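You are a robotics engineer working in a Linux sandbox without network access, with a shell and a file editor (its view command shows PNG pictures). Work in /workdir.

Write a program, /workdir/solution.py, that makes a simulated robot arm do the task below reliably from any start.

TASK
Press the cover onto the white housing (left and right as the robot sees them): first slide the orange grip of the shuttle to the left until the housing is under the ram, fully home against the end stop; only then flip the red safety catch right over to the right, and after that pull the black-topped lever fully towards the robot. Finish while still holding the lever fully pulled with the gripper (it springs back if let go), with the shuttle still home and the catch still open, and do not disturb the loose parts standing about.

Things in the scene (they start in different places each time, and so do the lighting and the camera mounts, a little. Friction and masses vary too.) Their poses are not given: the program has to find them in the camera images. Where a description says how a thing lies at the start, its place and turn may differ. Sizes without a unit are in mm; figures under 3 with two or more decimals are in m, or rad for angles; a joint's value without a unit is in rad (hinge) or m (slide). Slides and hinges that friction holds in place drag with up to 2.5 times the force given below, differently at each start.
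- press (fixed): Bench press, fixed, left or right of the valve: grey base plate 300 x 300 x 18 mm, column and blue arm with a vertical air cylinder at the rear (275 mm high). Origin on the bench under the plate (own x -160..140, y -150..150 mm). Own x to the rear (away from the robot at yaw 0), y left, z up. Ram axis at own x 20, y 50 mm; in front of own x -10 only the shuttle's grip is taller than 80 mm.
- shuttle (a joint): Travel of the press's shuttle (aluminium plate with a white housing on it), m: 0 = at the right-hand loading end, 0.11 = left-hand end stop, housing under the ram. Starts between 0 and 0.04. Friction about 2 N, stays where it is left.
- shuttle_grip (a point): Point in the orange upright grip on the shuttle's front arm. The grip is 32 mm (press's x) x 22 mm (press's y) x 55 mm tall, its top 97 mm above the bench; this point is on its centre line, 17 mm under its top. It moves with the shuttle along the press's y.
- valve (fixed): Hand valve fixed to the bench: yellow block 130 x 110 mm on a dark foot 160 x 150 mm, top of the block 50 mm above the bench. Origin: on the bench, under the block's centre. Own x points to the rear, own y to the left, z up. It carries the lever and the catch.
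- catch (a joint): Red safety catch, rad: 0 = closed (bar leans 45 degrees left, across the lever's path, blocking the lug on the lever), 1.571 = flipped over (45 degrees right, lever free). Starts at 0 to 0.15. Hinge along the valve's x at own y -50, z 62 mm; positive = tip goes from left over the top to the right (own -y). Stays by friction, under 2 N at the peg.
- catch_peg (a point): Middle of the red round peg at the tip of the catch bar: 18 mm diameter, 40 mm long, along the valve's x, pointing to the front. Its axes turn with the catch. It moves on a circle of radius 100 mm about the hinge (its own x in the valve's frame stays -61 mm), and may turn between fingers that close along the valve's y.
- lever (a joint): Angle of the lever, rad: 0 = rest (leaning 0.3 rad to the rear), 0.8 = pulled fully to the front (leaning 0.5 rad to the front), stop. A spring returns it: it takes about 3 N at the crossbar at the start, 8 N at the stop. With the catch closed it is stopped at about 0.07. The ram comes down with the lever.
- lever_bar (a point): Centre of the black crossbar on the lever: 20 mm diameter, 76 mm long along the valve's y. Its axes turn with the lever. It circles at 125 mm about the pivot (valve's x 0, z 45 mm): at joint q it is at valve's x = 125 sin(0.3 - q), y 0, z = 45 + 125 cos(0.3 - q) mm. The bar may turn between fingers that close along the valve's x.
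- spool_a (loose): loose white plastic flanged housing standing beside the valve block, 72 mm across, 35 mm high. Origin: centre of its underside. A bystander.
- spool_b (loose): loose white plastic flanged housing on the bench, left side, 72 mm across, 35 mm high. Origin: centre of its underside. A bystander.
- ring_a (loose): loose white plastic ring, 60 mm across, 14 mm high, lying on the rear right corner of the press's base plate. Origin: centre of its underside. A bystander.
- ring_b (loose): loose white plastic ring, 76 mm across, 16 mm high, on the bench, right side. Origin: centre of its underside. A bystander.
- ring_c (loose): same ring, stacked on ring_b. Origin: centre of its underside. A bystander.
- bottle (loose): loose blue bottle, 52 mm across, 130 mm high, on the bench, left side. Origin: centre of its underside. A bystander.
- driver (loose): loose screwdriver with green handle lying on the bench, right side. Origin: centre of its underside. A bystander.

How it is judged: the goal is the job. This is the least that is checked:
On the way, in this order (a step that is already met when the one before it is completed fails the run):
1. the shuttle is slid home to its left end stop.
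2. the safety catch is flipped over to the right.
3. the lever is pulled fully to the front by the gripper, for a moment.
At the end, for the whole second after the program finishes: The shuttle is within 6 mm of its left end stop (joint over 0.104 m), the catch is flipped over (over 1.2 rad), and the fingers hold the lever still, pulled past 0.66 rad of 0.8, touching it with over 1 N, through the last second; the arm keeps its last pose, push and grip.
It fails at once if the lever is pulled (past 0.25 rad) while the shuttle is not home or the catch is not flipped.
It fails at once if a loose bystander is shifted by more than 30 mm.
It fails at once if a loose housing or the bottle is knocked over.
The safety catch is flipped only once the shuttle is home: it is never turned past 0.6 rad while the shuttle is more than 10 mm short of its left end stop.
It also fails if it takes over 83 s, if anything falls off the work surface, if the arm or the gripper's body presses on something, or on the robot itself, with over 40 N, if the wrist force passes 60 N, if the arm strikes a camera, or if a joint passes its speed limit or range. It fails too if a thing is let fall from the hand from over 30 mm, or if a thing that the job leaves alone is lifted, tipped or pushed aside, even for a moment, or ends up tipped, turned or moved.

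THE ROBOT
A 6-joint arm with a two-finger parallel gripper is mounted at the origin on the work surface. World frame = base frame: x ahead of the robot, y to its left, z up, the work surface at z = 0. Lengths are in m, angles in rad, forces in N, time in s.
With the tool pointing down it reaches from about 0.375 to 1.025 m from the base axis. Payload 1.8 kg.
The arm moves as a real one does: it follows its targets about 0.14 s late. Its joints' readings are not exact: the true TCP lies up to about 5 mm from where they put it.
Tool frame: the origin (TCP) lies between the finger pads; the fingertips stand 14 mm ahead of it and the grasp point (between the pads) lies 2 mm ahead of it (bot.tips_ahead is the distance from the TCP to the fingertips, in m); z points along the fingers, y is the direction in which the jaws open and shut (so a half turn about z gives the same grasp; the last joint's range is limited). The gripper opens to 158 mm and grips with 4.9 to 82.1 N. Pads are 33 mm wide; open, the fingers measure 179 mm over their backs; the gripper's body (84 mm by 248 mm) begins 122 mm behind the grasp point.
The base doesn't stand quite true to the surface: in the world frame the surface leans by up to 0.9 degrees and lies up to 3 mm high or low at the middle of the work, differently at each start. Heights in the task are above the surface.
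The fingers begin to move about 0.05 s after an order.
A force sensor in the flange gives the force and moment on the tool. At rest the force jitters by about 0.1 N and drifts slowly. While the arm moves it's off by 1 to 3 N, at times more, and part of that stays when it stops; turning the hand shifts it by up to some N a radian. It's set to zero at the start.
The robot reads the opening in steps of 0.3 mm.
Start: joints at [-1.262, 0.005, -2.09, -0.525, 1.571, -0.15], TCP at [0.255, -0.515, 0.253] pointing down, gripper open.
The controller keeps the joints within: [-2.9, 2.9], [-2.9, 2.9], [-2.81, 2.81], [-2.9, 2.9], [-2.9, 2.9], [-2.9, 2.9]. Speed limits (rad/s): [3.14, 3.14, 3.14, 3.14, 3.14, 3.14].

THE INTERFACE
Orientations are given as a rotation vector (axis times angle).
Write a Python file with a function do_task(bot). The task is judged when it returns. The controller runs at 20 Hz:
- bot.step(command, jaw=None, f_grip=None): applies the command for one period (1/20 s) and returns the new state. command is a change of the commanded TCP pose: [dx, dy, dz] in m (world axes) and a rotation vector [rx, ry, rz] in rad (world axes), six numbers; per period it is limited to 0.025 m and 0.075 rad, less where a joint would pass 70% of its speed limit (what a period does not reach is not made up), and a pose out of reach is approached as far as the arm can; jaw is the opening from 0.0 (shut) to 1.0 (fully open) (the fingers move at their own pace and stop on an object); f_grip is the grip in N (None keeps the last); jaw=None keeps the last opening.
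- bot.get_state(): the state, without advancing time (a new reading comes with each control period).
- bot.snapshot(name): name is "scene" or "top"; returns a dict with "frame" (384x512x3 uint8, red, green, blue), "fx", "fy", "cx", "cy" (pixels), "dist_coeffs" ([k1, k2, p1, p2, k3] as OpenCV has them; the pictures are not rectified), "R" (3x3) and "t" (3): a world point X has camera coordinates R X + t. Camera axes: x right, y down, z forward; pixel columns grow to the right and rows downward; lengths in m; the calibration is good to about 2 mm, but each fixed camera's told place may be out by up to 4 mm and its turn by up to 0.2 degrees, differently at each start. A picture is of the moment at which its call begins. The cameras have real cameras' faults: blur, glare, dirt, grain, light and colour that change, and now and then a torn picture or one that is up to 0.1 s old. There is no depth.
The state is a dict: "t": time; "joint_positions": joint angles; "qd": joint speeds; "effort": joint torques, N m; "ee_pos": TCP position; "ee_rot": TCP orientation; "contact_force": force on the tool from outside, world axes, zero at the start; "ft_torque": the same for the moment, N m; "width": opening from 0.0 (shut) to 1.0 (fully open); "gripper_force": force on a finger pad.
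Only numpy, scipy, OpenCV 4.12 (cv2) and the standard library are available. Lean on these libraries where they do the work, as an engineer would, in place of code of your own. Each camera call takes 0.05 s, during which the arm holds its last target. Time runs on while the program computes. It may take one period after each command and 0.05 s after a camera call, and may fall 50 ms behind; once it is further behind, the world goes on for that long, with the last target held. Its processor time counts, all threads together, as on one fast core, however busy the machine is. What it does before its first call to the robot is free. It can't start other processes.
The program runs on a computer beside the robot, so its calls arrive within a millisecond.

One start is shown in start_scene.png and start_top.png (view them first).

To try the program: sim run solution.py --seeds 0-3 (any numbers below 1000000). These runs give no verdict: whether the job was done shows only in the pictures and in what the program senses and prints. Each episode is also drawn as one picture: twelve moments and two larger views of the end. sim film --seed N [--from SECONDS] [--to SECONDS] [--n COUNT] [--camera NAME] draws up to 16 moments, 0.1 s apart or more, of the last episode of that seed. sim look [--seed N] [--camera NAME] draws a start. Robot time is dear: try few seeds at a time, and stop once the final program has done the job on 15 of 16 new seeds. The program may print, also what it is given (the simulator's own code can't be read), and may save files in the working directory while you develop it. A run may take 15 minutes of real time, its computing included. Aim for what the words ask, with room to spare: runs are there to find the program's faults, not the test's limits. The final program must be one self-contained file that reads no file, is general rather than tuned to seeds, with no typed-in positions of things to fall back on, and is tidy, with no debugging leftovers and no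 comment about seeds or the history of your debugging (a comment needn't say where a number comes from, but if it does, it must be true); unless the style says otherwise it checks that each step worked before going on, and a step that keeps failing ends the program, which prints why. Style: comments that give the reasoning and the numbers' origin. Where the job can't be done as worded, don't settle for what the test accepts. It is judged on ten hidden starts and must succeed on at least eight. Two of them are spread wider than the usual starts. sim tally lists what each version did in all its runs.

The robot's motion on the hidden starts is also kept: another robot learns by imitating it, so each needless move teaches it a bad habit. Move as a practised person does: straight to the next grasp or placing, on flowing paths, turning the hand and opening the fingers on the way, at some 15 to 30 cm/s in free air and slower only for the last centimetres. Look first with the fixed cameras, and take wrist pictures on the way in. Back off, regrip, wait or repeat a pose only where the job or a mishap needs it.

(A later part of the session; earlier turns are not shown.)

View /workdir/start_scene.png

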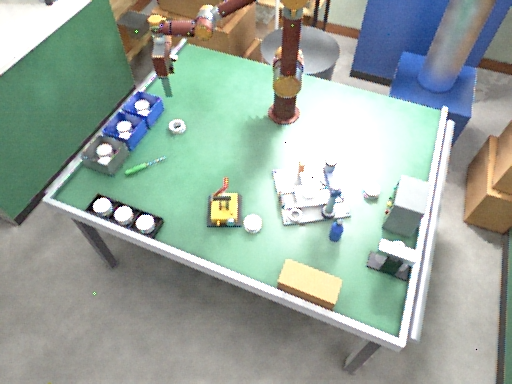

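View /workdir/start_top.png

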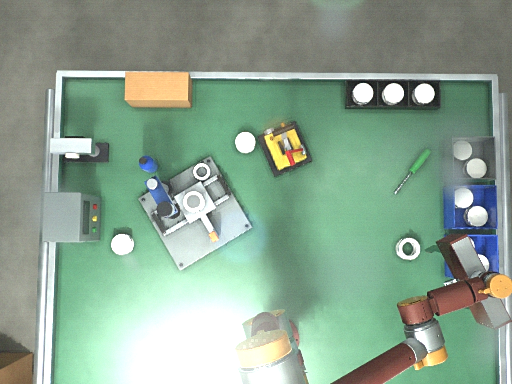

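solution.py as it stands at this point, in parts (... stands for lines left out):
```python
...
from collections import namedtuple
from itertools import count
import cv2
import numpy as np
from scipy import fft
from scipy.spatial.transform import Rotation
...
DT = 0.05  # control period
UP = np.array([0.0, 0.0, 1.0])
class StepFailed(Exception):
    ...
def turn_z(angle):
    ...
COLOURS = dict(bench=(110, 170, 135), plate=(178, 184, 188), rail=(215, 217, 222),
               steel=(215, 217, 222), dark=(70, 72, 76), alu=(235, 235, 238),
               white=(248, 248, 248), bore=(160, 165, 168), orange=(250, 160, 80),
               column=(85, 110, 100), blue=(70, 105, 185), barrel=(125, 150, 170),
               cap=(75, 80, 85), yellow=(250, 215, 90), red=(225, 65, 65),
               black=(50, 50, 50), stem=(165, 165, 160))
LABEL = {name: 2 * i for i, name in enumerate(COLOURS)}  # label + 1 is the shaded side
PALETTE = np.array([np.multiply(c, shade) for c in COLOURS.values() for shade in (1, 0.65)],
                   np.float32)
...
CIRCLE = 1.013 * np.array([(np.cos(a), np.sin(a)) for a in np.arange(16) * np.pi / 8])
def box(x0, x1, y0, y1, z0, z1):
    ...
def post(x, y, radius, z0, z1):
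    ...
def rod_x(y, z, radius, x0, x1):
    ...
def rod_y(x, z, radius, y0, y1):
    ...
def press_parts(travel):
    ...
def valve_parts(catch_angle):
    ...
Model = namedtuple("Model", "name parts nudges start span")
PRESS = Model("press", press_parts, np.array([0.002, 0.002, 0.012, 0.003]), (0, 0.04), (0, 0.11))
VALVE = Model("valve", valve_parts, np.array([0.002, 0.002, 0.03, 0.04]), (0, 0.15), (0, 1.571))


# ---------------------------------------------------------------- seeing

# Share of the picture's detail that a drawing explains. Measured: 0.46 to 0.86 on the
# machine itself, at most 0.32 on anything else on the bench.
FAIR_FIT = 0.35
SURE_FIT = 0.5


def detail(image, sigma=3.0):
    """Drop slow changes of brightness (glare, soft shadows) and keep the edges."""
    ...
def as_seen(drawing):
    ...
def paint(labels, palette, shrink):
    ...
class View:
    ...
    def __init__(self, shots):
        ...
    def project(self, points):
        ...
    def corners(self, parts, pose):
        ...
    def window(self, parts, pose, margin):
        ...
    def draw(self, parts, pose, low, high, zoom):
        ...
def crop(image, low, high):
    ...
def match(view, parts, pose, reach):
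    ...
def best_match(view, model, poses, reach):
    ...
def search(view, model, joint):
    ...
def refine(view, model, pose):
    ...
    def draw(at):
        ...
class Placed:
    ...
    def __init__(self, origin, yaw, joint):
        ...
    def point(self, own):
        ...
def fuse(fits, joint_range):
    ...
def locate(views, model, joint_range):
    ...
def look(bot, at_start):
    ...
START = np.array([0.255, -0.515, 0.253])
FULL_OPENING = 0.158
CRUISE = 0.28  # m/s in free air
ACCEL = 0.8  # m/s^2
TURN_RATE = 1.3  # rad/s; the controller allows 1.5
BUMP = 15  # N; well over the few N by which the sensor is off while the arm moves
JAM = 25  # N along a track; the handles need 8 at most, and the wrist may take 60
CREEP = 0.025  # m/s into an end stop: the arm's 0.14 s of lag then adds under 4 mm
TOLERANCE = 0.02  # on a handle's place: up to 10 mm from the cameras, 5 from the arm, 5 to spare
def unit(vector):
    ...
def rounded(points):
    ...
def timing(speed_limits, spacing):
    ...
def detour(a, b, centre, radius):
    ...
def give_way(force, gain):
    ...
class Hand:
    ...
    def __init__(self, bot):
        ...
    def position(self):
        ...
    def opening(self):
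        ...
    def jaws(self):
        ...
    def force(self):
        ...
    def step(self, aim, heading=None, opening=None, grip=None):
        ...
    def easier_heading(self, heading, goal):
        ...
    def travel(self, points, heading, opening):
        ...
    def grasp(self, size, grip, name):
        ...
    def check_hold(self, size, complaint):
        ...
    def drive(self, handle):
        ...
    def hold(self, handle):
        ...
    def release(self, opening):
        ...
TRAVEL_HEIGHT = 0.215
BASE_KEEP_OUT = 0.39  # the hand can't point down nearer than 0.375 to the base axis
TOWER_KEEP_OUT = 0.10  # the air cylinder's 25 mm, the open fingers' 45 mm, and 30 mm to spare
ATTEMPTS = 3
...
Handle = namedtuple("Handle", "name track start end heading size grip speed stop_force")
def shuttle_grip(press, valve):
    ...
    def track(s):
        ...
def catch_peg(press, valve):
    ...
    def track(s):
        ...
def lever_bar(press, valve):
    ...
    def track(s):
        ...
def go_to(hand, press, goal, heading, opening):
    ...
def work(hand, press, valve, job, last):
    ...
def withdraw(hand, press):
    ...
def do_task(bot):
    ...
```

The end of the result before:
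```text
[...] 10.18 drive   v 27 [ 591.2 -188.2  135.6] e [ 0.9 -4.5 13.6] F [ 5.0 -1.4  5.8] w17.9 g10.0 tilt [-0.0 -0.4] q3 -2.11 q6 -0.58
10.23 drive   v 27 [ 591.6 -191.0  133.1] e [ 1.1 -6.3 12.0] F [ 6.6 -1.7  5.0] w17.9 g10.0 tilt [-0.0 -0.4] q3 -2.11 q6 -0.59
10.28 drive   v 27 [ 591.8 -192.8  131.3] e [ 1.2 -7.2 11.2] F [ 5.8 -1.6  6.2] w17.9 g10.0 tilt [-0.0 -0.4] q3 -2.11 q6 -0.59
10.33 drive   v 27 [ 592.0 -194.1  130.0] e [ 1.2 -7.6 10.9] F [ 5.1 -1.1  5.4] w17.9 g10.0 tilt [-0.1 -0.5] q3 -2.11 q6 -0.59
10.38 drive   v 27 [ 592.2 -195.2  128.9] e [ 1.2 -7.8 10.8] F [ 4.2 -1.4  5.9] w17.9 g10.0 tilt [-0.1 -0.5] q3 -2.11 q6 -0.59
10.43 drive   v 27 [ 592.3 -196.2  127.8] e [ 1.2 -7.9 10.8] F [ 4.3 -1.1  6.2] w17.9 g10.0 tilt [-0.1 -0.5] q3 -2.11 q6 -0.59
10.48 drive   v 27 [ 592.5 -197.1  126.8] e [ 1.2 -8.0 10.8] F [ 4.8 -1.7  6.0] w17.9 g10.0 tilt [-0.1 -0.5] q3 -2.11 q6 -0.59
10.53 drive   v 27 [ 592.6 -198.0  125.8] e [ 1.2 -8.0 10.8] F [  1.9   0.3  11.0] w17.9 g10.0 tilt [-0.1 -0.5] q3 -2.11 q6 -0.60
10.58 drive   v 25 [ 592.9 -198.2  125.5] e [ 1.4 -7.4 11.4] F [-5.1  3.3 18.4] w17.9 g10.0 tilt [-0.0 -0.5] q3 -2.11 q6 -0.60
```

```bash
cd /workdir; python3 - <<'E'
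s=open('see_part.py').read()
s=s.replace("""Measured: 0.46 to 0.86 on the
# machine itself, at most 0.32 on anything else on the bench.""","""Measured: 0.46 to 0.86 on a
# machine in plain view, at most 0.32 on anything else on the bench.""")
open('see_part.py','w').write(s)
E
cat see_part.py move_part.py > solution.py; python3 -m pyflakes solution.py 2>&1 | head; awk 'length>115' solution.py; sed -n '/^class Placed/,$p' solution.py
```

```text
        change = np.linalg.solve(normal + (1e-4 * np.trace(normal) + 1e-6) * np.eye(4), weighted @ residual.ravel())
class Placed:
    """Where a machine stands, and the value of its joint when it was seen."""

    def __init__(self, origin, yaw, joint):
        self.origin, self.yaw, self.joint = origin, yaw, joint
        self.axes = turn_z(yaw)

    def point(self, own):
        return self.origin + self.axes @ own


def fuse(fits, joint_range):
    """Combine the cameras' fits, given as (view, pose, share explained).

    Each fit assumed a bench at z = 0, so it really gives a line of sight, good to about
    4 mm (the task's camera errors). The bench is at z = 0 to about 3 mm (its lean and offset).
    """
    normal, moment = np.outer(UP, UP) / 0.003 ** 2, np.zeros(3)
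    weights = []
    for view, pose, explained in fits:
        point = np.array([pose[0], pose[1], 0])
        sight = point - view.centre
        distance = np.linalg.norm(sight)
        across = (np.eye(3) - np.outer(sight, sight) / distance ** 2) / 0.004 ** 2
        normal += across
        moment += across @ point
        weights.append((explained * view.focal[0] / distance) ** 2)  # clear and close counts most
    yaw, joint = np.average([pose[2:] for _, pose, _ in fits], axis=0, weights=weights)
    return Placed(np.linalg.solve(normal, moment), yaw, float(np.clip(joint, *joint_range)))


def locate(views, model, joint_range):
    """Find the machine in the view that shows it well, then measure it in the other too."""
    joints = np.arange(joint_range[0], joint_range[1] + 1e-6, 3 * model.nudges[3])
    finds = []
    for view in views:
        x, y, yaw, _ = search(view, model, np.mean(model.start))
        finds.append((view, *refine(view, model, best_match(view, model, [(x, y, yaw, j) for j in joints], 2))))
        if finds[-1][2] > SURE_FIT:
            break
    fits = [max(finds, key=lambda find: find[2])]
    lead, pose, explained = fits[0]
    if explained < FAIR_FIT:
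        raise StepFailed(f"neither camera shows the {model.name} clearly")
    for view in views:
        if view is not lead:
            second, explained = refine(view, model, best_match(view, model, [pose], 3))
            # Within their calibration errors the cameras can't disagree by 30 mm.
            if explained > FAIR_FIT and np.linalg.norm(second[:2] - pose[:2]) < 0.03:
                fits.append((view, second, explained))
    return fuse(fits, joint_range)


def look(bot, at_start):
    """Returns where the press and the valve stand. The top camera is the sharper, so it leads."""
    shots = [[bot.snapshot(name) for name in ("top", "scene")] for _ in range(3)]
    views = [View(frames) for frames in zip(*shots)]
    return [locate(views, model, model.start if at_start else model.span) for model in (PRESS, VALVE)]


# ---------------------------------------------------------------- moving

# The controller's target begins at the task's start pose; the arm itself sags up to 1 cm
# from it until it first moves, so the first reading can't be used for this.
START = np.array([0.255, -0.515, 0.253])
FULL_OPENING = 0.158
CRUISE = 0.28  # m/s in free air
ACCEL = 0.8  # m/s^2
TURN_RATE = 1.3  # rad/s; the controller allows 1.5
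BUMP = 15  # N; well over the few N by which the sensor is off while the arm moves
JAM = 25  # N along a track; the handles need 8 at most, and the wrist may take 60
CREEP = 0.025  # m/s into an end stop: the arm's 0.14 s of lag then adds under 4 mm
TOLERANCE = 0.02  # on a handle's place: up to 10 mm from the cameras, 5 from the arm, 5 to spare


def unit(vector):
    return vector / max(np.linalg.norm(vector), 1e-9)


def rounded(points):
    """Distances along, and points 2 mm apart on, the polyline with its corners rounded off."""
    points = np.asarray(points)
    legs = np.diff(points, axis=0)
    lengths = np.linalg.norm(legs, axis=1)
    # Two corners share a leg; the first and last legs keep 40 % straight, beside the handles.
    shares = np.full(len(legs), 0.5)
    shares[[0, -1]] = 0.6
    cuts = [unit(leg) * min(share * length, 0.12) for leg, share, length in zip(legs, shares, lengths)]
    u = np.linspace(0, 1, 40)[:, None]
    corners = [points[i] - (1 - u) ** 2 * cuts[i - 1] + u ** 2 * cuts[i] for i in range(1, len(legs))]
    curve = np.vstack([points[0], *corners, points[-1]])
    along = np.r_[0, np.cumsum(np.linalg.norm(np.diff(curve, axis=0), axis=1))]
    even = np.linspace(0, along[-1], max(int(along[-1] / 0.002), 4))
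    return even, np.column_stack([np.interp(even, along, axis) for axis in curve.T])


def timing(speed_limits, spacing):
    """Times at which evenly spaced points are passed, from rest to rest, within the limits."""
    speeds = np.array(speed_limits)
    speeds[[0, -1]] = 0
    for run in (speeds, speeds[::-1]):
        for i in range(1, len(run)):
            run[i] = min(run[i], np.sqrt(run[i - 1] ** 2 + 2 * ACCEL * spacing))
    return np.r_[0, np.cumsum(2 * spacing / (speeds[:-1] + speeds[1:]))]


def detour(a, b, centre, radius):
    """A list of the via point, if one is needed, that keeps a-b `radius` from an upright axis."""
    leg = (b - a)[:2]
    share = (centre[:2] - a[:2]) @ leg / max(leg @ leg, 1e-9)
    nearest = a + share * (b - a)
    away = np.r_[nearest[:2] - centre[:2], 0]
    lack = radius - np.linalg.norm(away)
    if lack <= 0 or not 0.05 < share < 0.95:
        return []
    return [nearest + unit(away) * 1.3 * lack]  # rounding the corner takes some of it back


def give_way(force, gain):
    """One period's move with a force, ignoring the 3 N that the sensor may be off by."""
    return unit(force) * min(max(np.linalg.norm(force) - 3, 0) * gain, 0.001)


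class Hand:
    """The downward-pointing gripper. Keeps the target pose, as the controller only takes changes."""

    def __init__(self, bot):
        self.bot = bot
        self.state = bot.get_state()
        self.aim = START.copy()
        jaws = Rotation.from_rotvec(self.state["ee_rot"]).apply([0, 1, 0])
        self.heading = np.arctan2(jaws[1], jaws[0])
        self.tare = np.zeros(3)

    @property
    def position(self):
        return np.asarray(self.state["ee_pos"])

    @property
    def opening(self):
        return self.state["width"] * FULL_OPENING

    @property
    def jaws(self):
        return np.array([np.cos(self.heading), np.sin(self.heading), 0])

    @property
    def force(self):
        return np.asarray(self.state["contact_force"]) - self.tare

    def step(self, aim, heading=None, opening=None, grip=None):
        heading = self.heading if heading is None else heading
        command = np.r_[aim - self.aim, 0, 0, heading - self.heading]
        self.aim, self.heading = aim, heading
        self.state = self.bot.step(command, None if opening is None else opening / FULL_OPENING, grip)

    def easier_heading(self, heading, goal):
        """Of the two equal grasps, the one that leaves the last joint nearer its middle."""
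        swing = np.arctan2(goal[1], goal[0]) - np.arctan2(self.aim[1], self.aim[0])
        neutral = self.heading + self.state["joint_positions"][5] + swing
        return neutral + (heading - neutral + np.pi / 2) % np.pi - np.pi / 2

    def travel(self, points, heading, opening):
        """One flowing move through the points, turning the hand and setting the jaws on the way."""
        along, path = rounded([self.aim, *points])
        spacing, total = along[1], along[-1]
        # No turning in the first 20 and last 30 mm, where a handle is between the fingers.
        turned = np.clip((along - 0.02) / max(total - 0.05, 1e-3), 0, 1)
        headings = self.heading + (heading - self.heading) * (turned - np.sin(2 * np.pi * turned) / (4 * np.pi))
        bend = np.linalg.norm(np.gradient(np.gradient(path, spacing, axis=0), spacing, axis=0), axis=1)
        times = timing(np.minimum.reduce([np.full(len(along), CRUISE),
                                          np.sqrt(1.5 * ACCEL / (bend + 1e-6)),
                                          TURN_RATE / (np.abs(np.gradient(headings, spacing)) + 1e-6),
                                          0.04 + 3 * (total - along)]), spacing)  # slow for the last cm
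        self.tare += self.force
        for t in np.arange(DT, times[-1] + DT, DT):
            self.step(np.array([np.interp(t, times, axis) for axis in path.T]),
                      np.interp(t, times, headings), opening)
            if np.linalg.norm(self.force) > BUMP:
                raise StepFailed("the hand met something on its way")
            self.tare += 0.3 * self.force  # turning shifts the zero, but slowly next to a bump

    def grasp(self, size, grip, name):
        """Close on a handle of the given size, letting it centre the hand."""
        for _ in range(30):
            before = self.opening
            self.step(self.aim + give_way(self.force @ self.jaws * self.jaws, 1e-4), opening=0, grip=grip)
            if self.state["gripper_force"] < 0.5 and self.opening > size + 0.02:
                self.tare += 0.5 * self.force  # nothing is touched yet, and the arm is settling
            closed = self.state["gripper_force"] > grip / 2 and before - self.opening < 0.0005
            if closed and self.opening < size + 0.002:
                break
        self.check_hold(size, f"the fingers did not close on the {name}")

    def check_hold(self, size, complaint):
        if abs(self.opening - size) > 0.005:
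            raise StepFailed(f"{complaint} (they are {1000 * self.opening:.0f} mm apart)")

    def drive(self, handle):
        """Carry the grasped handle along its track until its end stop is felt.

        Progress and resistance are taken along the jaws, since in the other directions the
        pads can slide on the handle. Returns the stop's offset from its expected place.
        """
        end = handle.track(handle.end)
        push = self.jaws * np.sign(self.jaws @ (handle.track(handle.end) - handle.track(0)))
        offset = self.aim - handle.track(handle.start)
        sent, speed = handle.start, 0.0
        for period in count():
            # Slow down to a creep 8 mm short of where the stop should be.
            braking = np.sqrt(CREEP ** 2 + ACCEL * max(handle.end - 0.008 - sent, 0))
            speed = min(speed + ACCEL * DT, handle.speed, braking)
            sent += speed * DT
            before = self.position
            self.step(handle.track(sent) + offset)
            self.check_hold(handle.size, f"the {handle.name} slipped from the fingers")
            beyond = (self.position - end) @ push
            resistance = -self.force @ push
            # The arm needs some periods to get going; after that, standing still means a stop.
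            stalled = period > 6 and (self.position - before) @ push < CREEP / 3 * DT
            if resistance > JAM or (stalled and resistance > handle.stop_force):
                break
            if beyond > TOLERANCE or sent > handle.end + 2 * TOLERANCE:
                raise StepFailed(f"the {handle.name} met no end stop")
            # The track is only known to some mm, so yield to the pads' friction. Arm and
            # handle are stiff and the arm lags, so a much higher gain would ring.
            offset += give_way(self.force + resistance * push, 3e-5)
        if beyond < -TOLERANCE:
            raise StepFailed(f"the {handle.name} stuck {-1000 * beyond:.0f} mm short of its stop")
        return beyond * push

    def hold(self, handle):
        """Stay pressed on the stop, and check the hold once the arm is at rest."""
        # Half of the 4 mm that the lagging arm has yet to add leaves a push of some 15 N.
        at_stop = self.position
        aim = self.aim + 0.002 * unit(at_stop - self.aim)
        for _ in range(5):
            self.step(aim)
        self.check_hold(handle.size, f"the {handle.name} slipped from the fingers")
        if np.linalg.norm(self.position - at_stop) > 0.003:
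            raise StepFailed(f"the {handle.name} did not stay at its stop")

    def release(self, opening):
        """Stop pushing, so that the arm doesn't spring on, and open until the pads are clear."""
        rest, held = self.position, self.opening
        for _ in range(20):
            self.step(rest, opening=opening)
            if self.opening > held + 0.004:
                return
        raise StepFailed("the fingers did not open")


# ---------------------------------------------------------------- the job

# The fingertips, 14 mm under the TCP, then clear the valve's lever (175 mm) with room for
# the height errors, and the gripper's body clears the press (275 mm).
TRAVEL_HEIGHT = 0.215
BASE_KEEP_OUT = 0.39  # the hand can't point down nearer than 0.375 to the base axis
TOWER_KEEP_OUT = 0.10  # the air cylinder's 25 mm, the open fingers' 45 mm, and 30 mm to spare
ATTEMPTS = 3

# track(s) is where the TCP holds the handle after s metres of its travel; it now stands at
# `start` and has its stop at `end`. The stop is pressed with about `stop_force`.
Handle = namedtuple("Handle", "name track start end heading size grip speed stop_force")


def shuttle_grip(press, valve):
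    """Jaws along the slide: one finger pushes squarely, and the gripper's long body lies
    across the front of the press, clear of the air cylinder. Drag is 5 N at most."""
    def track(s):
        return press.point([-0.120, -0.060 + s, 0.080])
    return Handle("shuttle's grip", track, press.joint, 0.11, press.yaw + np.pi / 2,
                  size=0.022, grip=10, speed=0.15, stop_force=8)


def catch_peg(press, valve):
    """The pads sit 8 mm forward of the peg's middle, to stay clear of the catch's bar.

    The peg turns in the fingers. Were it to rub on the pushing pad, the friction would press
    it down and all but lock the catch at 45 degrees. So the hand rises 9 mm more than the peg
    does, enough for the peg (radius 9 mm) to roll on that pad; to leave room for this the grasp
    starts 10 mm deep. Drag is 5 N at most.
    """
    def track(s):
        lean = np.pi / 4 - s / 0.1
        roll = -0.010 + 0.009 * np.cos(2 * lean)
        return valve.point([-0.069, -0.050 + 0.1 * np.sin(lean), 0.062 + 0.1 * np.cos(lean) + roll])
    return Handle("catch's peg", track, 0.1 * valve.joint, 0.1 * 1.571, valve.yaw + np.pi / 2,
                  size=0.018, grip=10, speed=0.15, stop_force=7)


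def lever_bar(press, valve):
    """The bar is held by its right half: at the middle, the leaning stem would wedge the
    fingertips apart. The grasp is 3 mm deep, and the spring takes 8 N at the stop."""
    def track(s):
        lean = 0.3 - s / 0.125
        return valve.point([0.125 * np.sin(lean), -0.025, 0.042 + 0.125 * np.cos(lean)])
    return Handle("lever's crossbar", track, 0.0, 0.125 * 0.8, valve.yaw,
                  size=0.020, grip=15, speed=0.12, stop_force=12)


def go_to(hand, press, goal, heading, opening):
    """Up, across and down in one move, bending round the air cylinder or the robot's base."""
    up = np.r_[hand.aim[:2], max(hand.aim[2], TRAVEL_HEIGHT)]
    over = np.r_[goal[:2], max(goal[2], TRAVEL_HEIGHT)]
    via = (detour(up, over, press.point([0.02, 0.05, 0]), TOWER_KEEP_OUT)
           or detour(up, over, np.zeros(3), BASE_KEEP_OUT))
    points = [hand.aim]
    for point in (up, *via, over, goal):
        if np.linalg.norm(point - points[-1]) > 1e-4:
            points.append(point)
    if len(points) > 1:
        hand.travel(points[1:], hand.easier_heading(heading, goal), opening)


def work(hand, press, valve, job, last):
    """Fetch a handle and drive it to its stop; then let go of it, or keep hold of the last."""
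    handle = job(press, valve)
    # Aiming 3 mm along the track makes the closing fingers ease the handle off the stop
    # that it may be resting on, not wedge it against it.
    handle = handle._replace(start=min(handle.start + 0.003, handle.end))
    opening = handle.size + 2 * TOLERANCE
    go_to(hand, press, handle.track(handle.start), handle.heading, opening)
    hand.grasp(handle.size, handle.grip, handle.name)
    error = hand.drive(handle)
    if last:
        hand.hold(handle)
    else:
        # The cameras' and the arm's errors are much the same all over the bench, so what
        # the stop has shown of them also corrects the next grasp.
        valve.origin = valve.origin + error
        hand.release(opening)


def withdraw(hand, press):
    """After a mishap: stop pushing, let go, and return to the start, out of the cameras' way."""
    for _ in range(8):
        error = hand.position - hand.aim
        hand.step(hand.aim + unit(error) * min(np.linalg.norm(error) / 2, 0.01), opening=0.022 + 2 * TOLERANCE)
    go_to(hand, press, START, hand.heading, None)
    for _ in range(4):
        hand.step(hand.aim)


def do_task(bot):
    hand = Hand(bot)
    press = valve = None
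    for job in (shuttle_grip, catch_peg, lever_bar):
        for attempt in range(1, ATTEMPTS + 1):
            try:
                if press is None:
                    press, valve = look(bot, at_start=True)
                elif attempt > 1:
                    withdraw(hand, press)
                    press, valve = look(bot, at_start=False)
                work(hand, press, valve, job, last=job is lever_bar)
                break
            except StepFailed as why:
                print(f"Attempt {attempt} of {ATTEMPTS} failed: {why}.")
        else:
            print("Stopped: the job is not done.")
            return
    print("Shuttle home, catch open, lever held at its stop.")
```

```bash
cd /workdir; python3 - <<'E'
s=open('see_part.py').read()
s=s.replace("""        change = np.linalg.solve(normal + (1e-4 * np.trace(normal) + 1e-6) * np.eye(4), weighted @ residual.ravel())
""","""        damping = (1e-4 * np.trace(normal) + 1e-6) * np.eye(4)  # in case the moving part is hidden
        change = np.linalg.solve(normal + damping, weighted @ residual.ravel())
""")
open('see_part.py','w').write(s)
E
cat see_part.py move_part.py > solution.py
cat > t4.py <<'E'
import solution as S, numpy as np
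rng=np.random.default_rng(0)
class Bot:
    def __init__(s): s.st=dict(ee_pos=S.START.copy(),ee_rot=np.array([-2.6577,1.6495,0]),joint_positions=np.array([0,0,0,0,0,-.15]),contact_force=np.zeros(3),width=1); s.log=[]
    def get_state(s): return s.st
    def step(s,c,j,g): s.log.append((s.h.aim.copy(),s.h.heading,np.linalg.norm(c[:3]),abs(c[5]))); return s.st
W=dict(tower=9,r=9,v=0,w=0,tips=9); n=0
while n<400:
    side=rng.choice([-1,1]); yp=side*rng.uniform(.05,.36); yv=yp-side*rng.uniform(.34,.6)
    P=S.Placed(np.array([rng.uniform(.48,.72),yp,0]),rng.uniform(-.5,.5),.02); V=S.Placed(np.array([rng.uniform(.42,.72),yv,0]),rng.uniform(-.65,.65),.07)
    hs=[j(P,V) for j in(S.shuttle_grip,S.catch_peg,S.lever_bar)]
    if min(np.linalg.norm(h.track(s)[:2]) for h in hs for s in(h.start,h.end))<.385: continue
    n+=1; b=Bot(); h=b.h=S.Hand(b)
    for H in hs:
        k=len(b.log); S.go_to(h,P,H.track(H.start),H.heading,.06); h.aim=H.track(H.end)
    p=np.array([l[0] for l in b.log])
    W['tower']=min(W['tower'],np.linalg.norm(p[:,:2]-P.point([.02,.05,0])[:2],axis=1).min()); W['r']=min(W['r'],np.linalg.norm(p[:,:2],axis=1).min())
    W['v']=max(W['v'],max(l[2] for l in b.log)); W['w']=max(W['w'],max(l[3] for l in b.log))
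    q=p[:k]; bar=V.point([.037,0,.164]); m=np.linalg.norm(q[:,:2]-bar[:2],axis=1)<.08
    if m.any(): W['tips']=min(W['tips'],q[m,2].min()-.014)
print(W)
E
python3 t4.py; sim run solution.py --seeds 100-103
```

```text
{'tower': np.float64(0.09988725774591939), 'r': np.float64(0.38374169474798425), 'v': np.float64(0.014000000000000595), 'w': np.float64(0.06502216624421209), 'tips': np.float64(0.18899886111790978)}
seed 100: ran (15.52 s, 0.17 s of it while the program computed)
  peaks (forces smoothed over 0.04 s; joint_speed as a share of its limit): {'wrist_N': 18.53, 'joint_speed': 0.49}
  printed:
    Shuttle home, catch open, lever held at its stop.
seed 101: ran (14.59 s, 0.29 s of it while the program computed)
  peaks (forces smoothed over 0.04 s; joint_speed as a share of its limit): {'wrist_N': 19.06, 'joint_speed': 0.37}
  printed:
    Shuttle home, catch open, lever held at its stop.
seed 102: ran (14.38 s, 0.43 s of it while the program computed)
  peaks (forces smoothed over 0.04 s; joint_speed as a share of its limit): {'wrist_N': 18.09, 'joint_speed': 0.39}
  printed:
    Shuttle home, catch open, lever held at its stop.
seed 103: ran (14.55 s, 0.25 s of it while the program computed)
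  peaks (forces smoothed over 0.04 s; joint_speed as a share of its limit): {'wrist_N': 20.75, 'joint_speed': 0.38}
  printed:
    Shuttle home, catch open, lever held at its stop.
seed 100 drawn, picture: /workdir/pics/film_30_100.png
seed 101 drawn, picture: /workdir/pics/film_30_101.png
seed 102 drawn, picture: /workdir/pics/film_30_102.png
seed 103 drawn, picture: /workdir/pics/film_30_103.png
4 run
```

```bash
cd /workdir; sim run solution.py --seeds 104-107;  sim run solution.py --seeds 108-111
cat > ends.py <<'E'
import cv2,glob,sys,numpy as np
ims=[]
for s in sys.argv[1:]:
    im=cv2.imread(sorted(glob.glob('pics/film_*_%s.png'%s))[-1])[675:]
    a=np.hstack([im[90:350,110:510],im[130:390,730:1110]]); a=cv2.resize(a,None,fx=1.24,fy=1.24,interpolation=cv2.INTER_CUBIC); cv2.putText(a,s,(5,25),0,.8,(0,255,255),2); ims.append(a)
cv2.imwrite('pics/ends.png',np.vstack([np.hstack(ims[i:i+2]) for i in range(0,len(ims),2)]))
E
python3 ends.py $(seq 100 111)
```

View /workdir/pics/ends.png

```text
seed 104: ran (16.22 s, 0.32 s of it while the program computed)
  peaks (forces smoothed over 0.04 s; joint_speed as a share of its limit): {'wrist_N': 20.28, 'joint_speed': 0.5}
  printed:
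    Shuttle home, catch open, lever held at its stop.
seed 105: ran (14.63 s, 0.38 s of it while the program computed)
  peaks (forces smoothed over 0.04 s; joint_speed as a share of its limit): {'wrist_N': 24.98, 'joint_speed': 0.51}
  printed:
    Shuttle home, catch open, lever held at its stop.
seed 106: ran (14.8 s, 0.45 s of it while the program computed)
  peaks (forces smoothed over 0.04 s; joint_speed as a share of its limit): {'wrist_N': 20.05, 'joint_speed': 0.39}
  printed:
    Shuttle home, catch open, lever held at its stop.
seed 107: ran (16.06 s, 0.31 s of it while the program computed)
  peaks (forces smoothed over 0.04 s; joint_speed as a share of its limit): {'wrist_N': 19.74, 'joint_speed': 0.48}
  printed:
    Shuttle home, catch open, lever held at its stop.
seed 104 drawn, picture: /workdir/pics/film_34_104.png
seed 105 drawn, picture: /workdir/pics/film_34_105.png
seed 106 drawn, picture: /workdir/pics/film_34_106.png
seed 107 drawn, picture: /workdir/pics/film_34_107.png
4 run
seed 108: ran (16.11 s, 0.26 s of it while the program computed)
  peaks (forces smoothed over 0.04 s; joint_speed as a share of its limit): {'wrist_N': 21.97, 'joint_speed': 0.49}
  printed:
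    Shuttle home, catch open, lever held at its stop.
seed 109: ran (16.32 s, 0.57 s of it while the program computed)
  peaks (forces smoothed over 0.04 s; joint_speed as a share of its limit): {'wrist_N': 19.75, 'joint_speed': 0.49}
  printed:
    Shuttle home, catch open, lever held at its stop.
seed 110: ran (14.77 s, 0.27 s of it while the program computed)
  peaks (forces smoothed over 0.04 s; joint_speed as a share of its limit): {'wrist_N': 22.29, 'joint_speed': 0.39}
  printed:
    Shuttle home, catch open, lever held at its stop.
seed 111: ran (15.15 s, 0.65 s of it while the program computed)
  peaks (forces smoothed over 0.04 s; joint_speed as a share of its limit): {'wrist_N': 19.71, 'joint_speed': 0.4}
  printed:
    Shuttle home, catch open, lever held at its stop.
seed 108 drawn, picture: /workdir/pics/film_38_108.png
seed 109 drawn, picture: /workdir/pics/film_38_109.png
seed 110 drawn, picture: /workdir/pics/film_38_110.png
seed 111 drawn, picture: /workdir/pics/film_38_111.png
4 run
```

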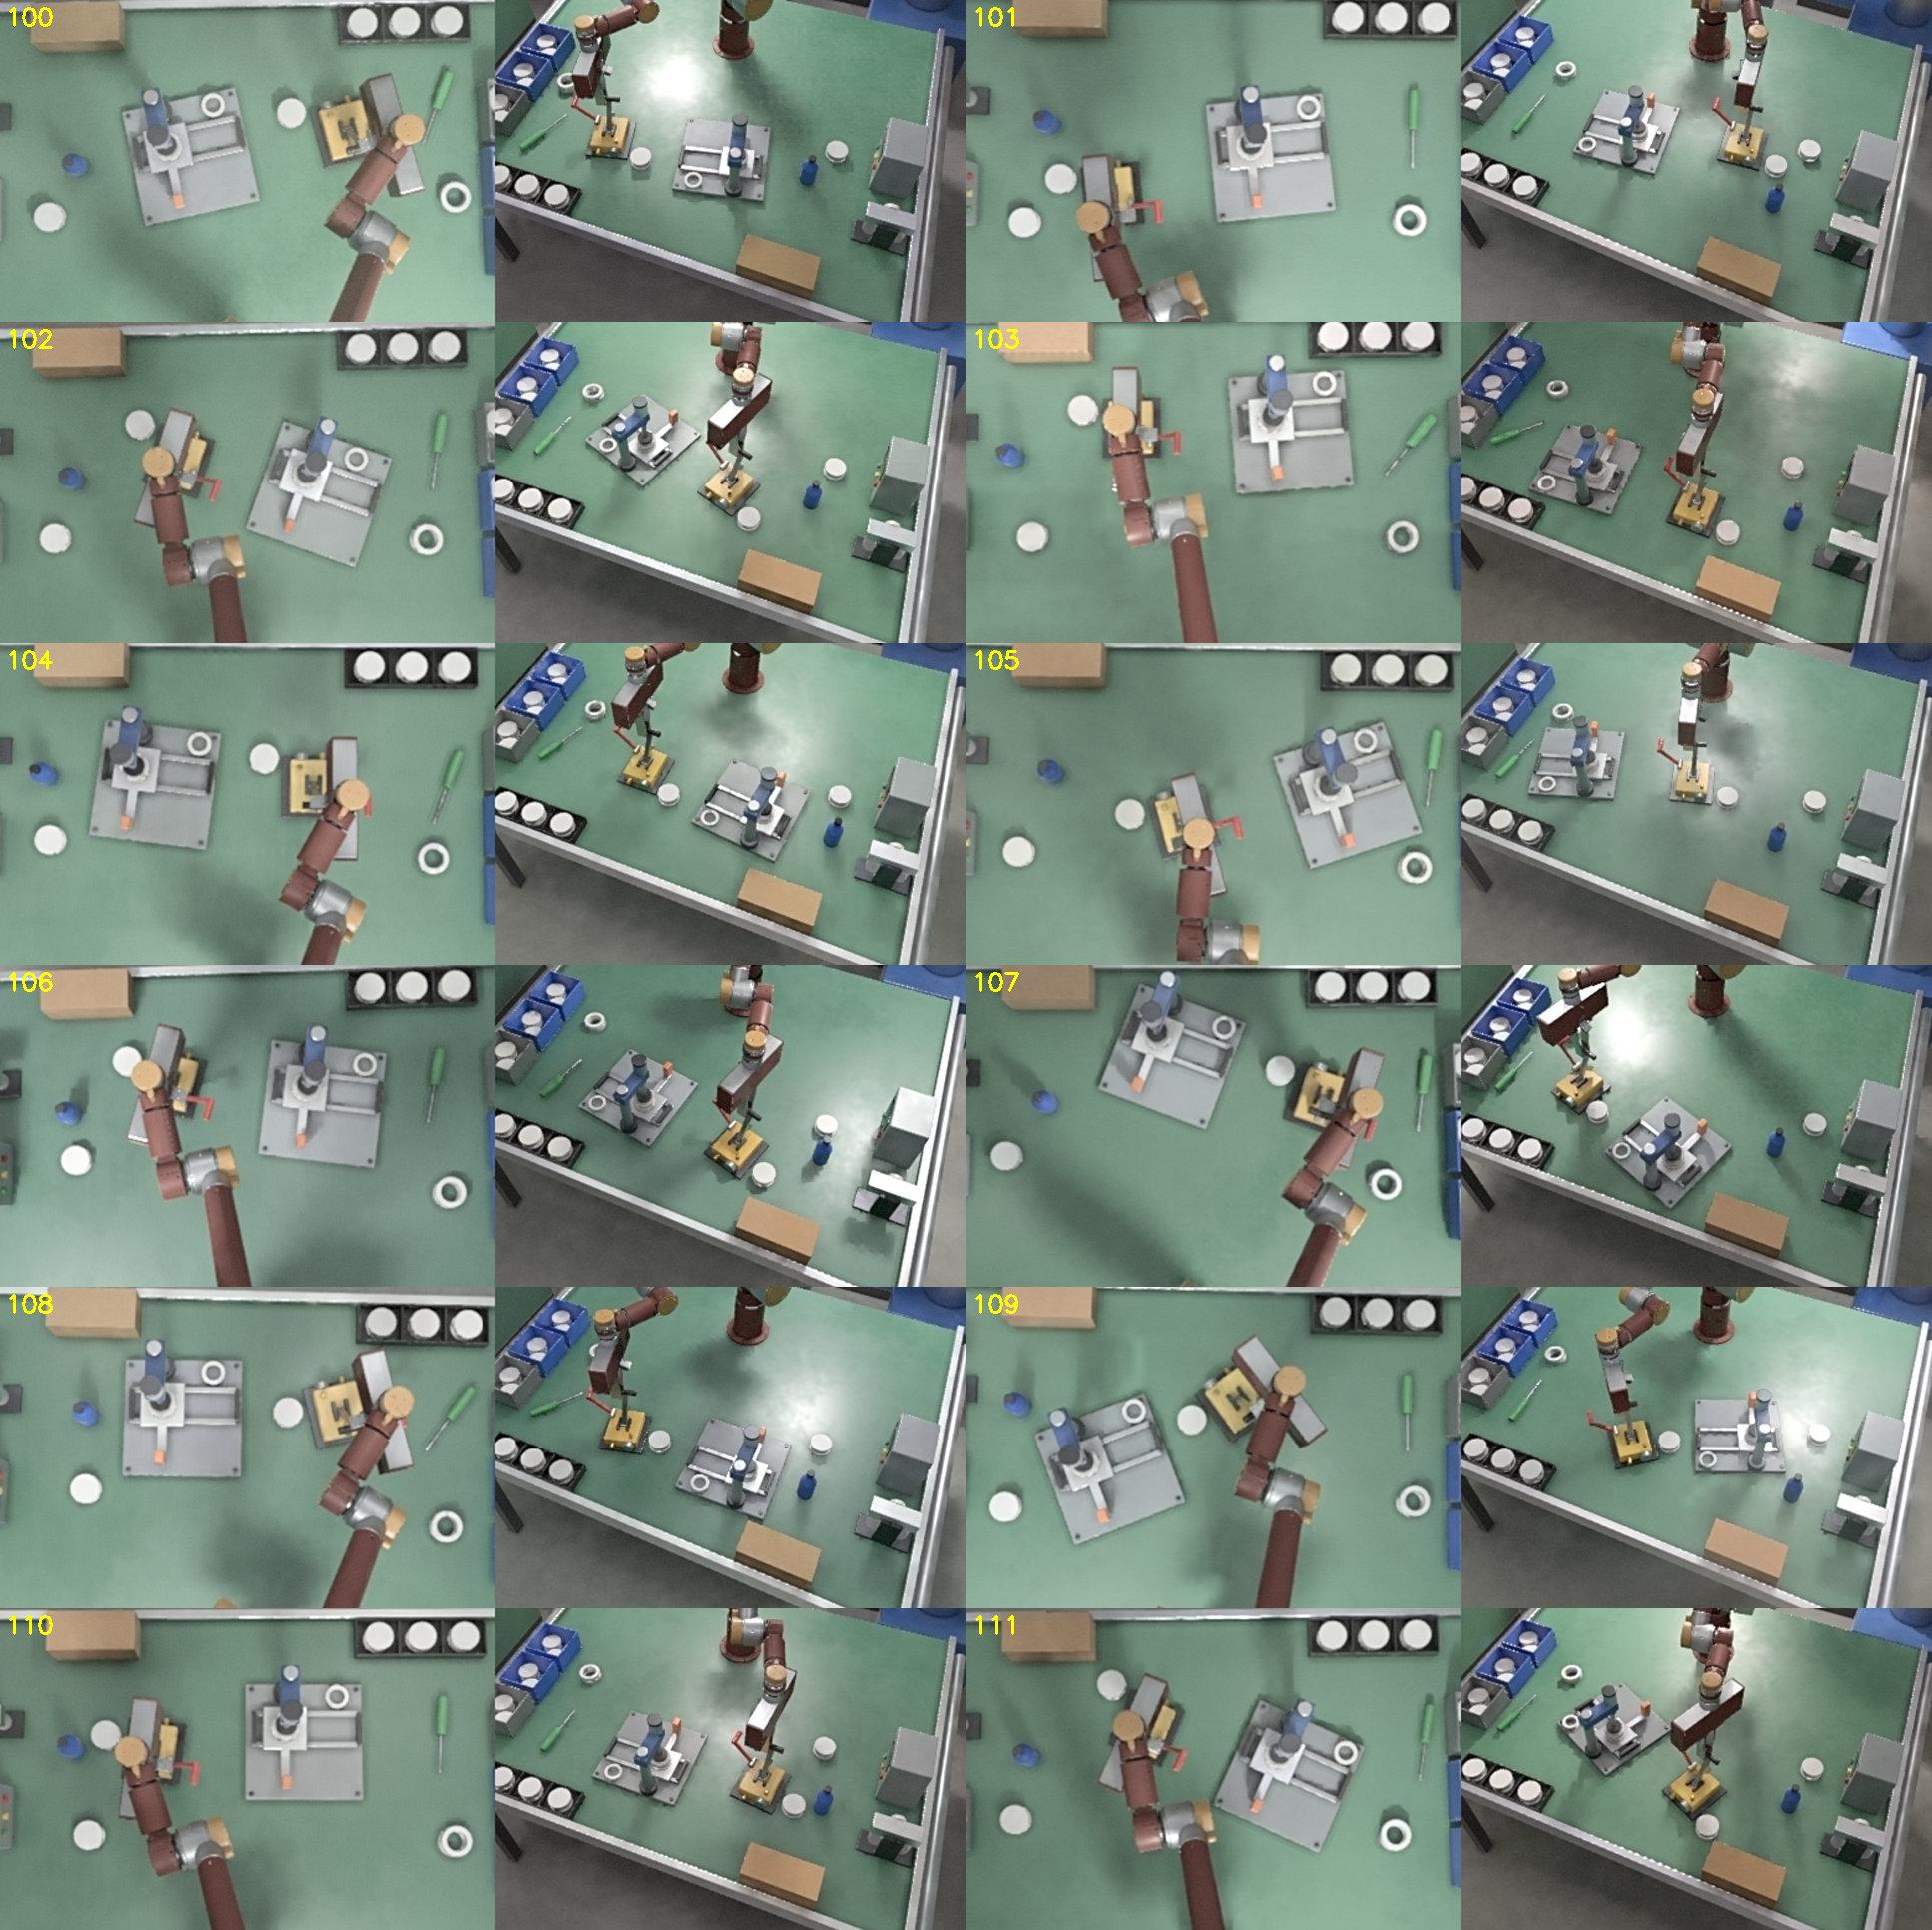

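```bash
cd /workdir; sim run solution.py --seeds 112-115; python3 ends.py $(seq 112 115); sim tally; sim film --seed 115 --from 3 --to 15 --n 12
```

View /workdir/pics/ends.png

```text
seed 112: ran (16.55 s, 0.25 s of it while the program computed)
  peaks (forces smoothed over 0.04 s; joint_speed as a share of its limit): {'wrist_N': 26.08, 'joint_speed': 0.5}
  printed:
    Shuttle home, catch open, lever held at its stop.
seed 113: ran (15.91 s, 0.16 s of it while the program computed)
  peaks (forces smoothed over 0.04 s; joint_speed as a share of its limit): {'wrist_N': 18.18, 'joint_speed': 0.49}
  printed:
    Shuttle home, catch open, lever held at its stop.
seed 114: ran (14.09 s, 0.24 s of it while the program computed)
  peaks (forces smoothed over 0.04 s; joint_speed as a share of its limit): {'wrist_N': 21.8, 'joint_speed': 0.39}
  printed:
    Shuttle home, catch open, lever held at its stop.
seed 115: ran (14.26 s, 0.26 s of it while the program computed)
  peaks (forces smoothed over 0.04 s; joint_speed as a share of its limit): {'wrist_N': 18.21, 'joint_speed': 0.37}
  printed:
    Shuttle home, catch open, lever held at its stop.
seed 112 drawn, picture: /workdir/pics/film_42_112.png
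seed 113 drawn, picture: /workdir/pics/film_42_113.png
seed 114 drawn, picture: /workdir/pics/film_42_114.png
seed 115 drawn, picture: /workdir/pics/film_42_115.png
4 run
version 1, grab.py: 2 runs, on seeds 0-1; peak wrist force 3 N, highest fall 0 mm, largest shift of a thing to be left alone 0 mm
version 2, grab.py: 14 runs, on seeds 2-15; peak wrist force 3 N, highest fall 0 mm, largest shift of a thing to be left alone 0 mm
version 3, dev.py: 1 runs, on seeds 0; peak wrist force 25 N, highest fall 0 mm, largest shift of a thing to be left alone 0 mm
version 4, dev.py: 1 runs, on seeds 0; peak wrist force 21 N, highest fall 0 mm, largest shift of a thing to be left alone 0 mm
version 5, dev.py: 1 runs, on seeds 0; peak wrist force 23 N, highest fall 0 mm, largest shift of a thing to be left alone 0 mm
version 6, dev.py: 4 runs, on seeds 1-2,9,11; peak wrist force 21 N, highest fall 0 mm, largest shift of a thing to be left alone 0 mm
version 7, dev.py: 3 runs, on seeds 4,9,11; peak wrist force 22 N, highest fall 0 mm, largest shift of a thing to be left alone 0 mm
version 8, solution.py as it stands: 16 runs, on seeds 100-115; peak wrist force 26 N, highest fall 0 mm, largest shift of a thing to be left alone 0 mm
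picture: /workdir/pics/part_1_115.png
```

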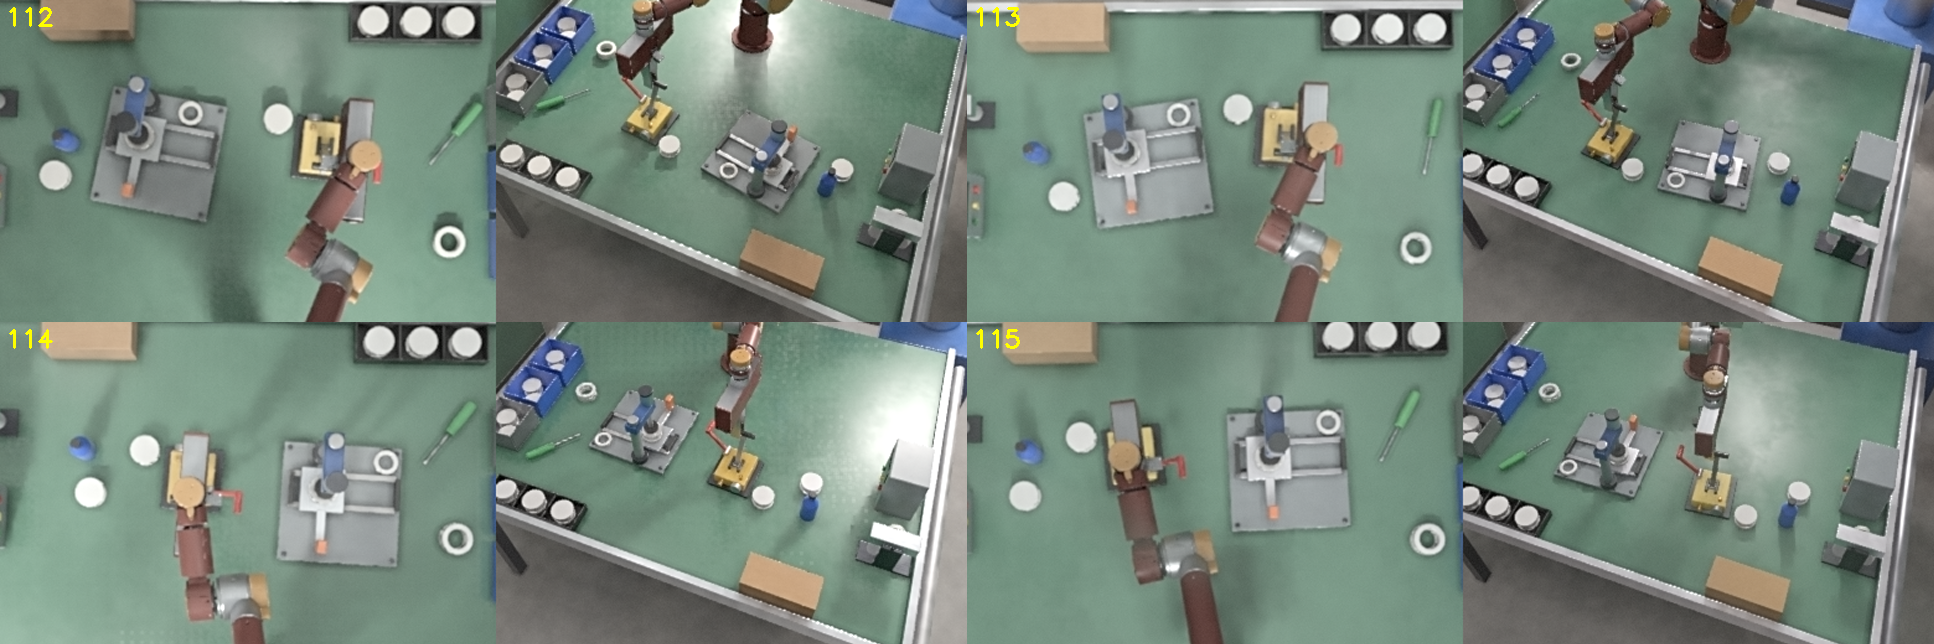

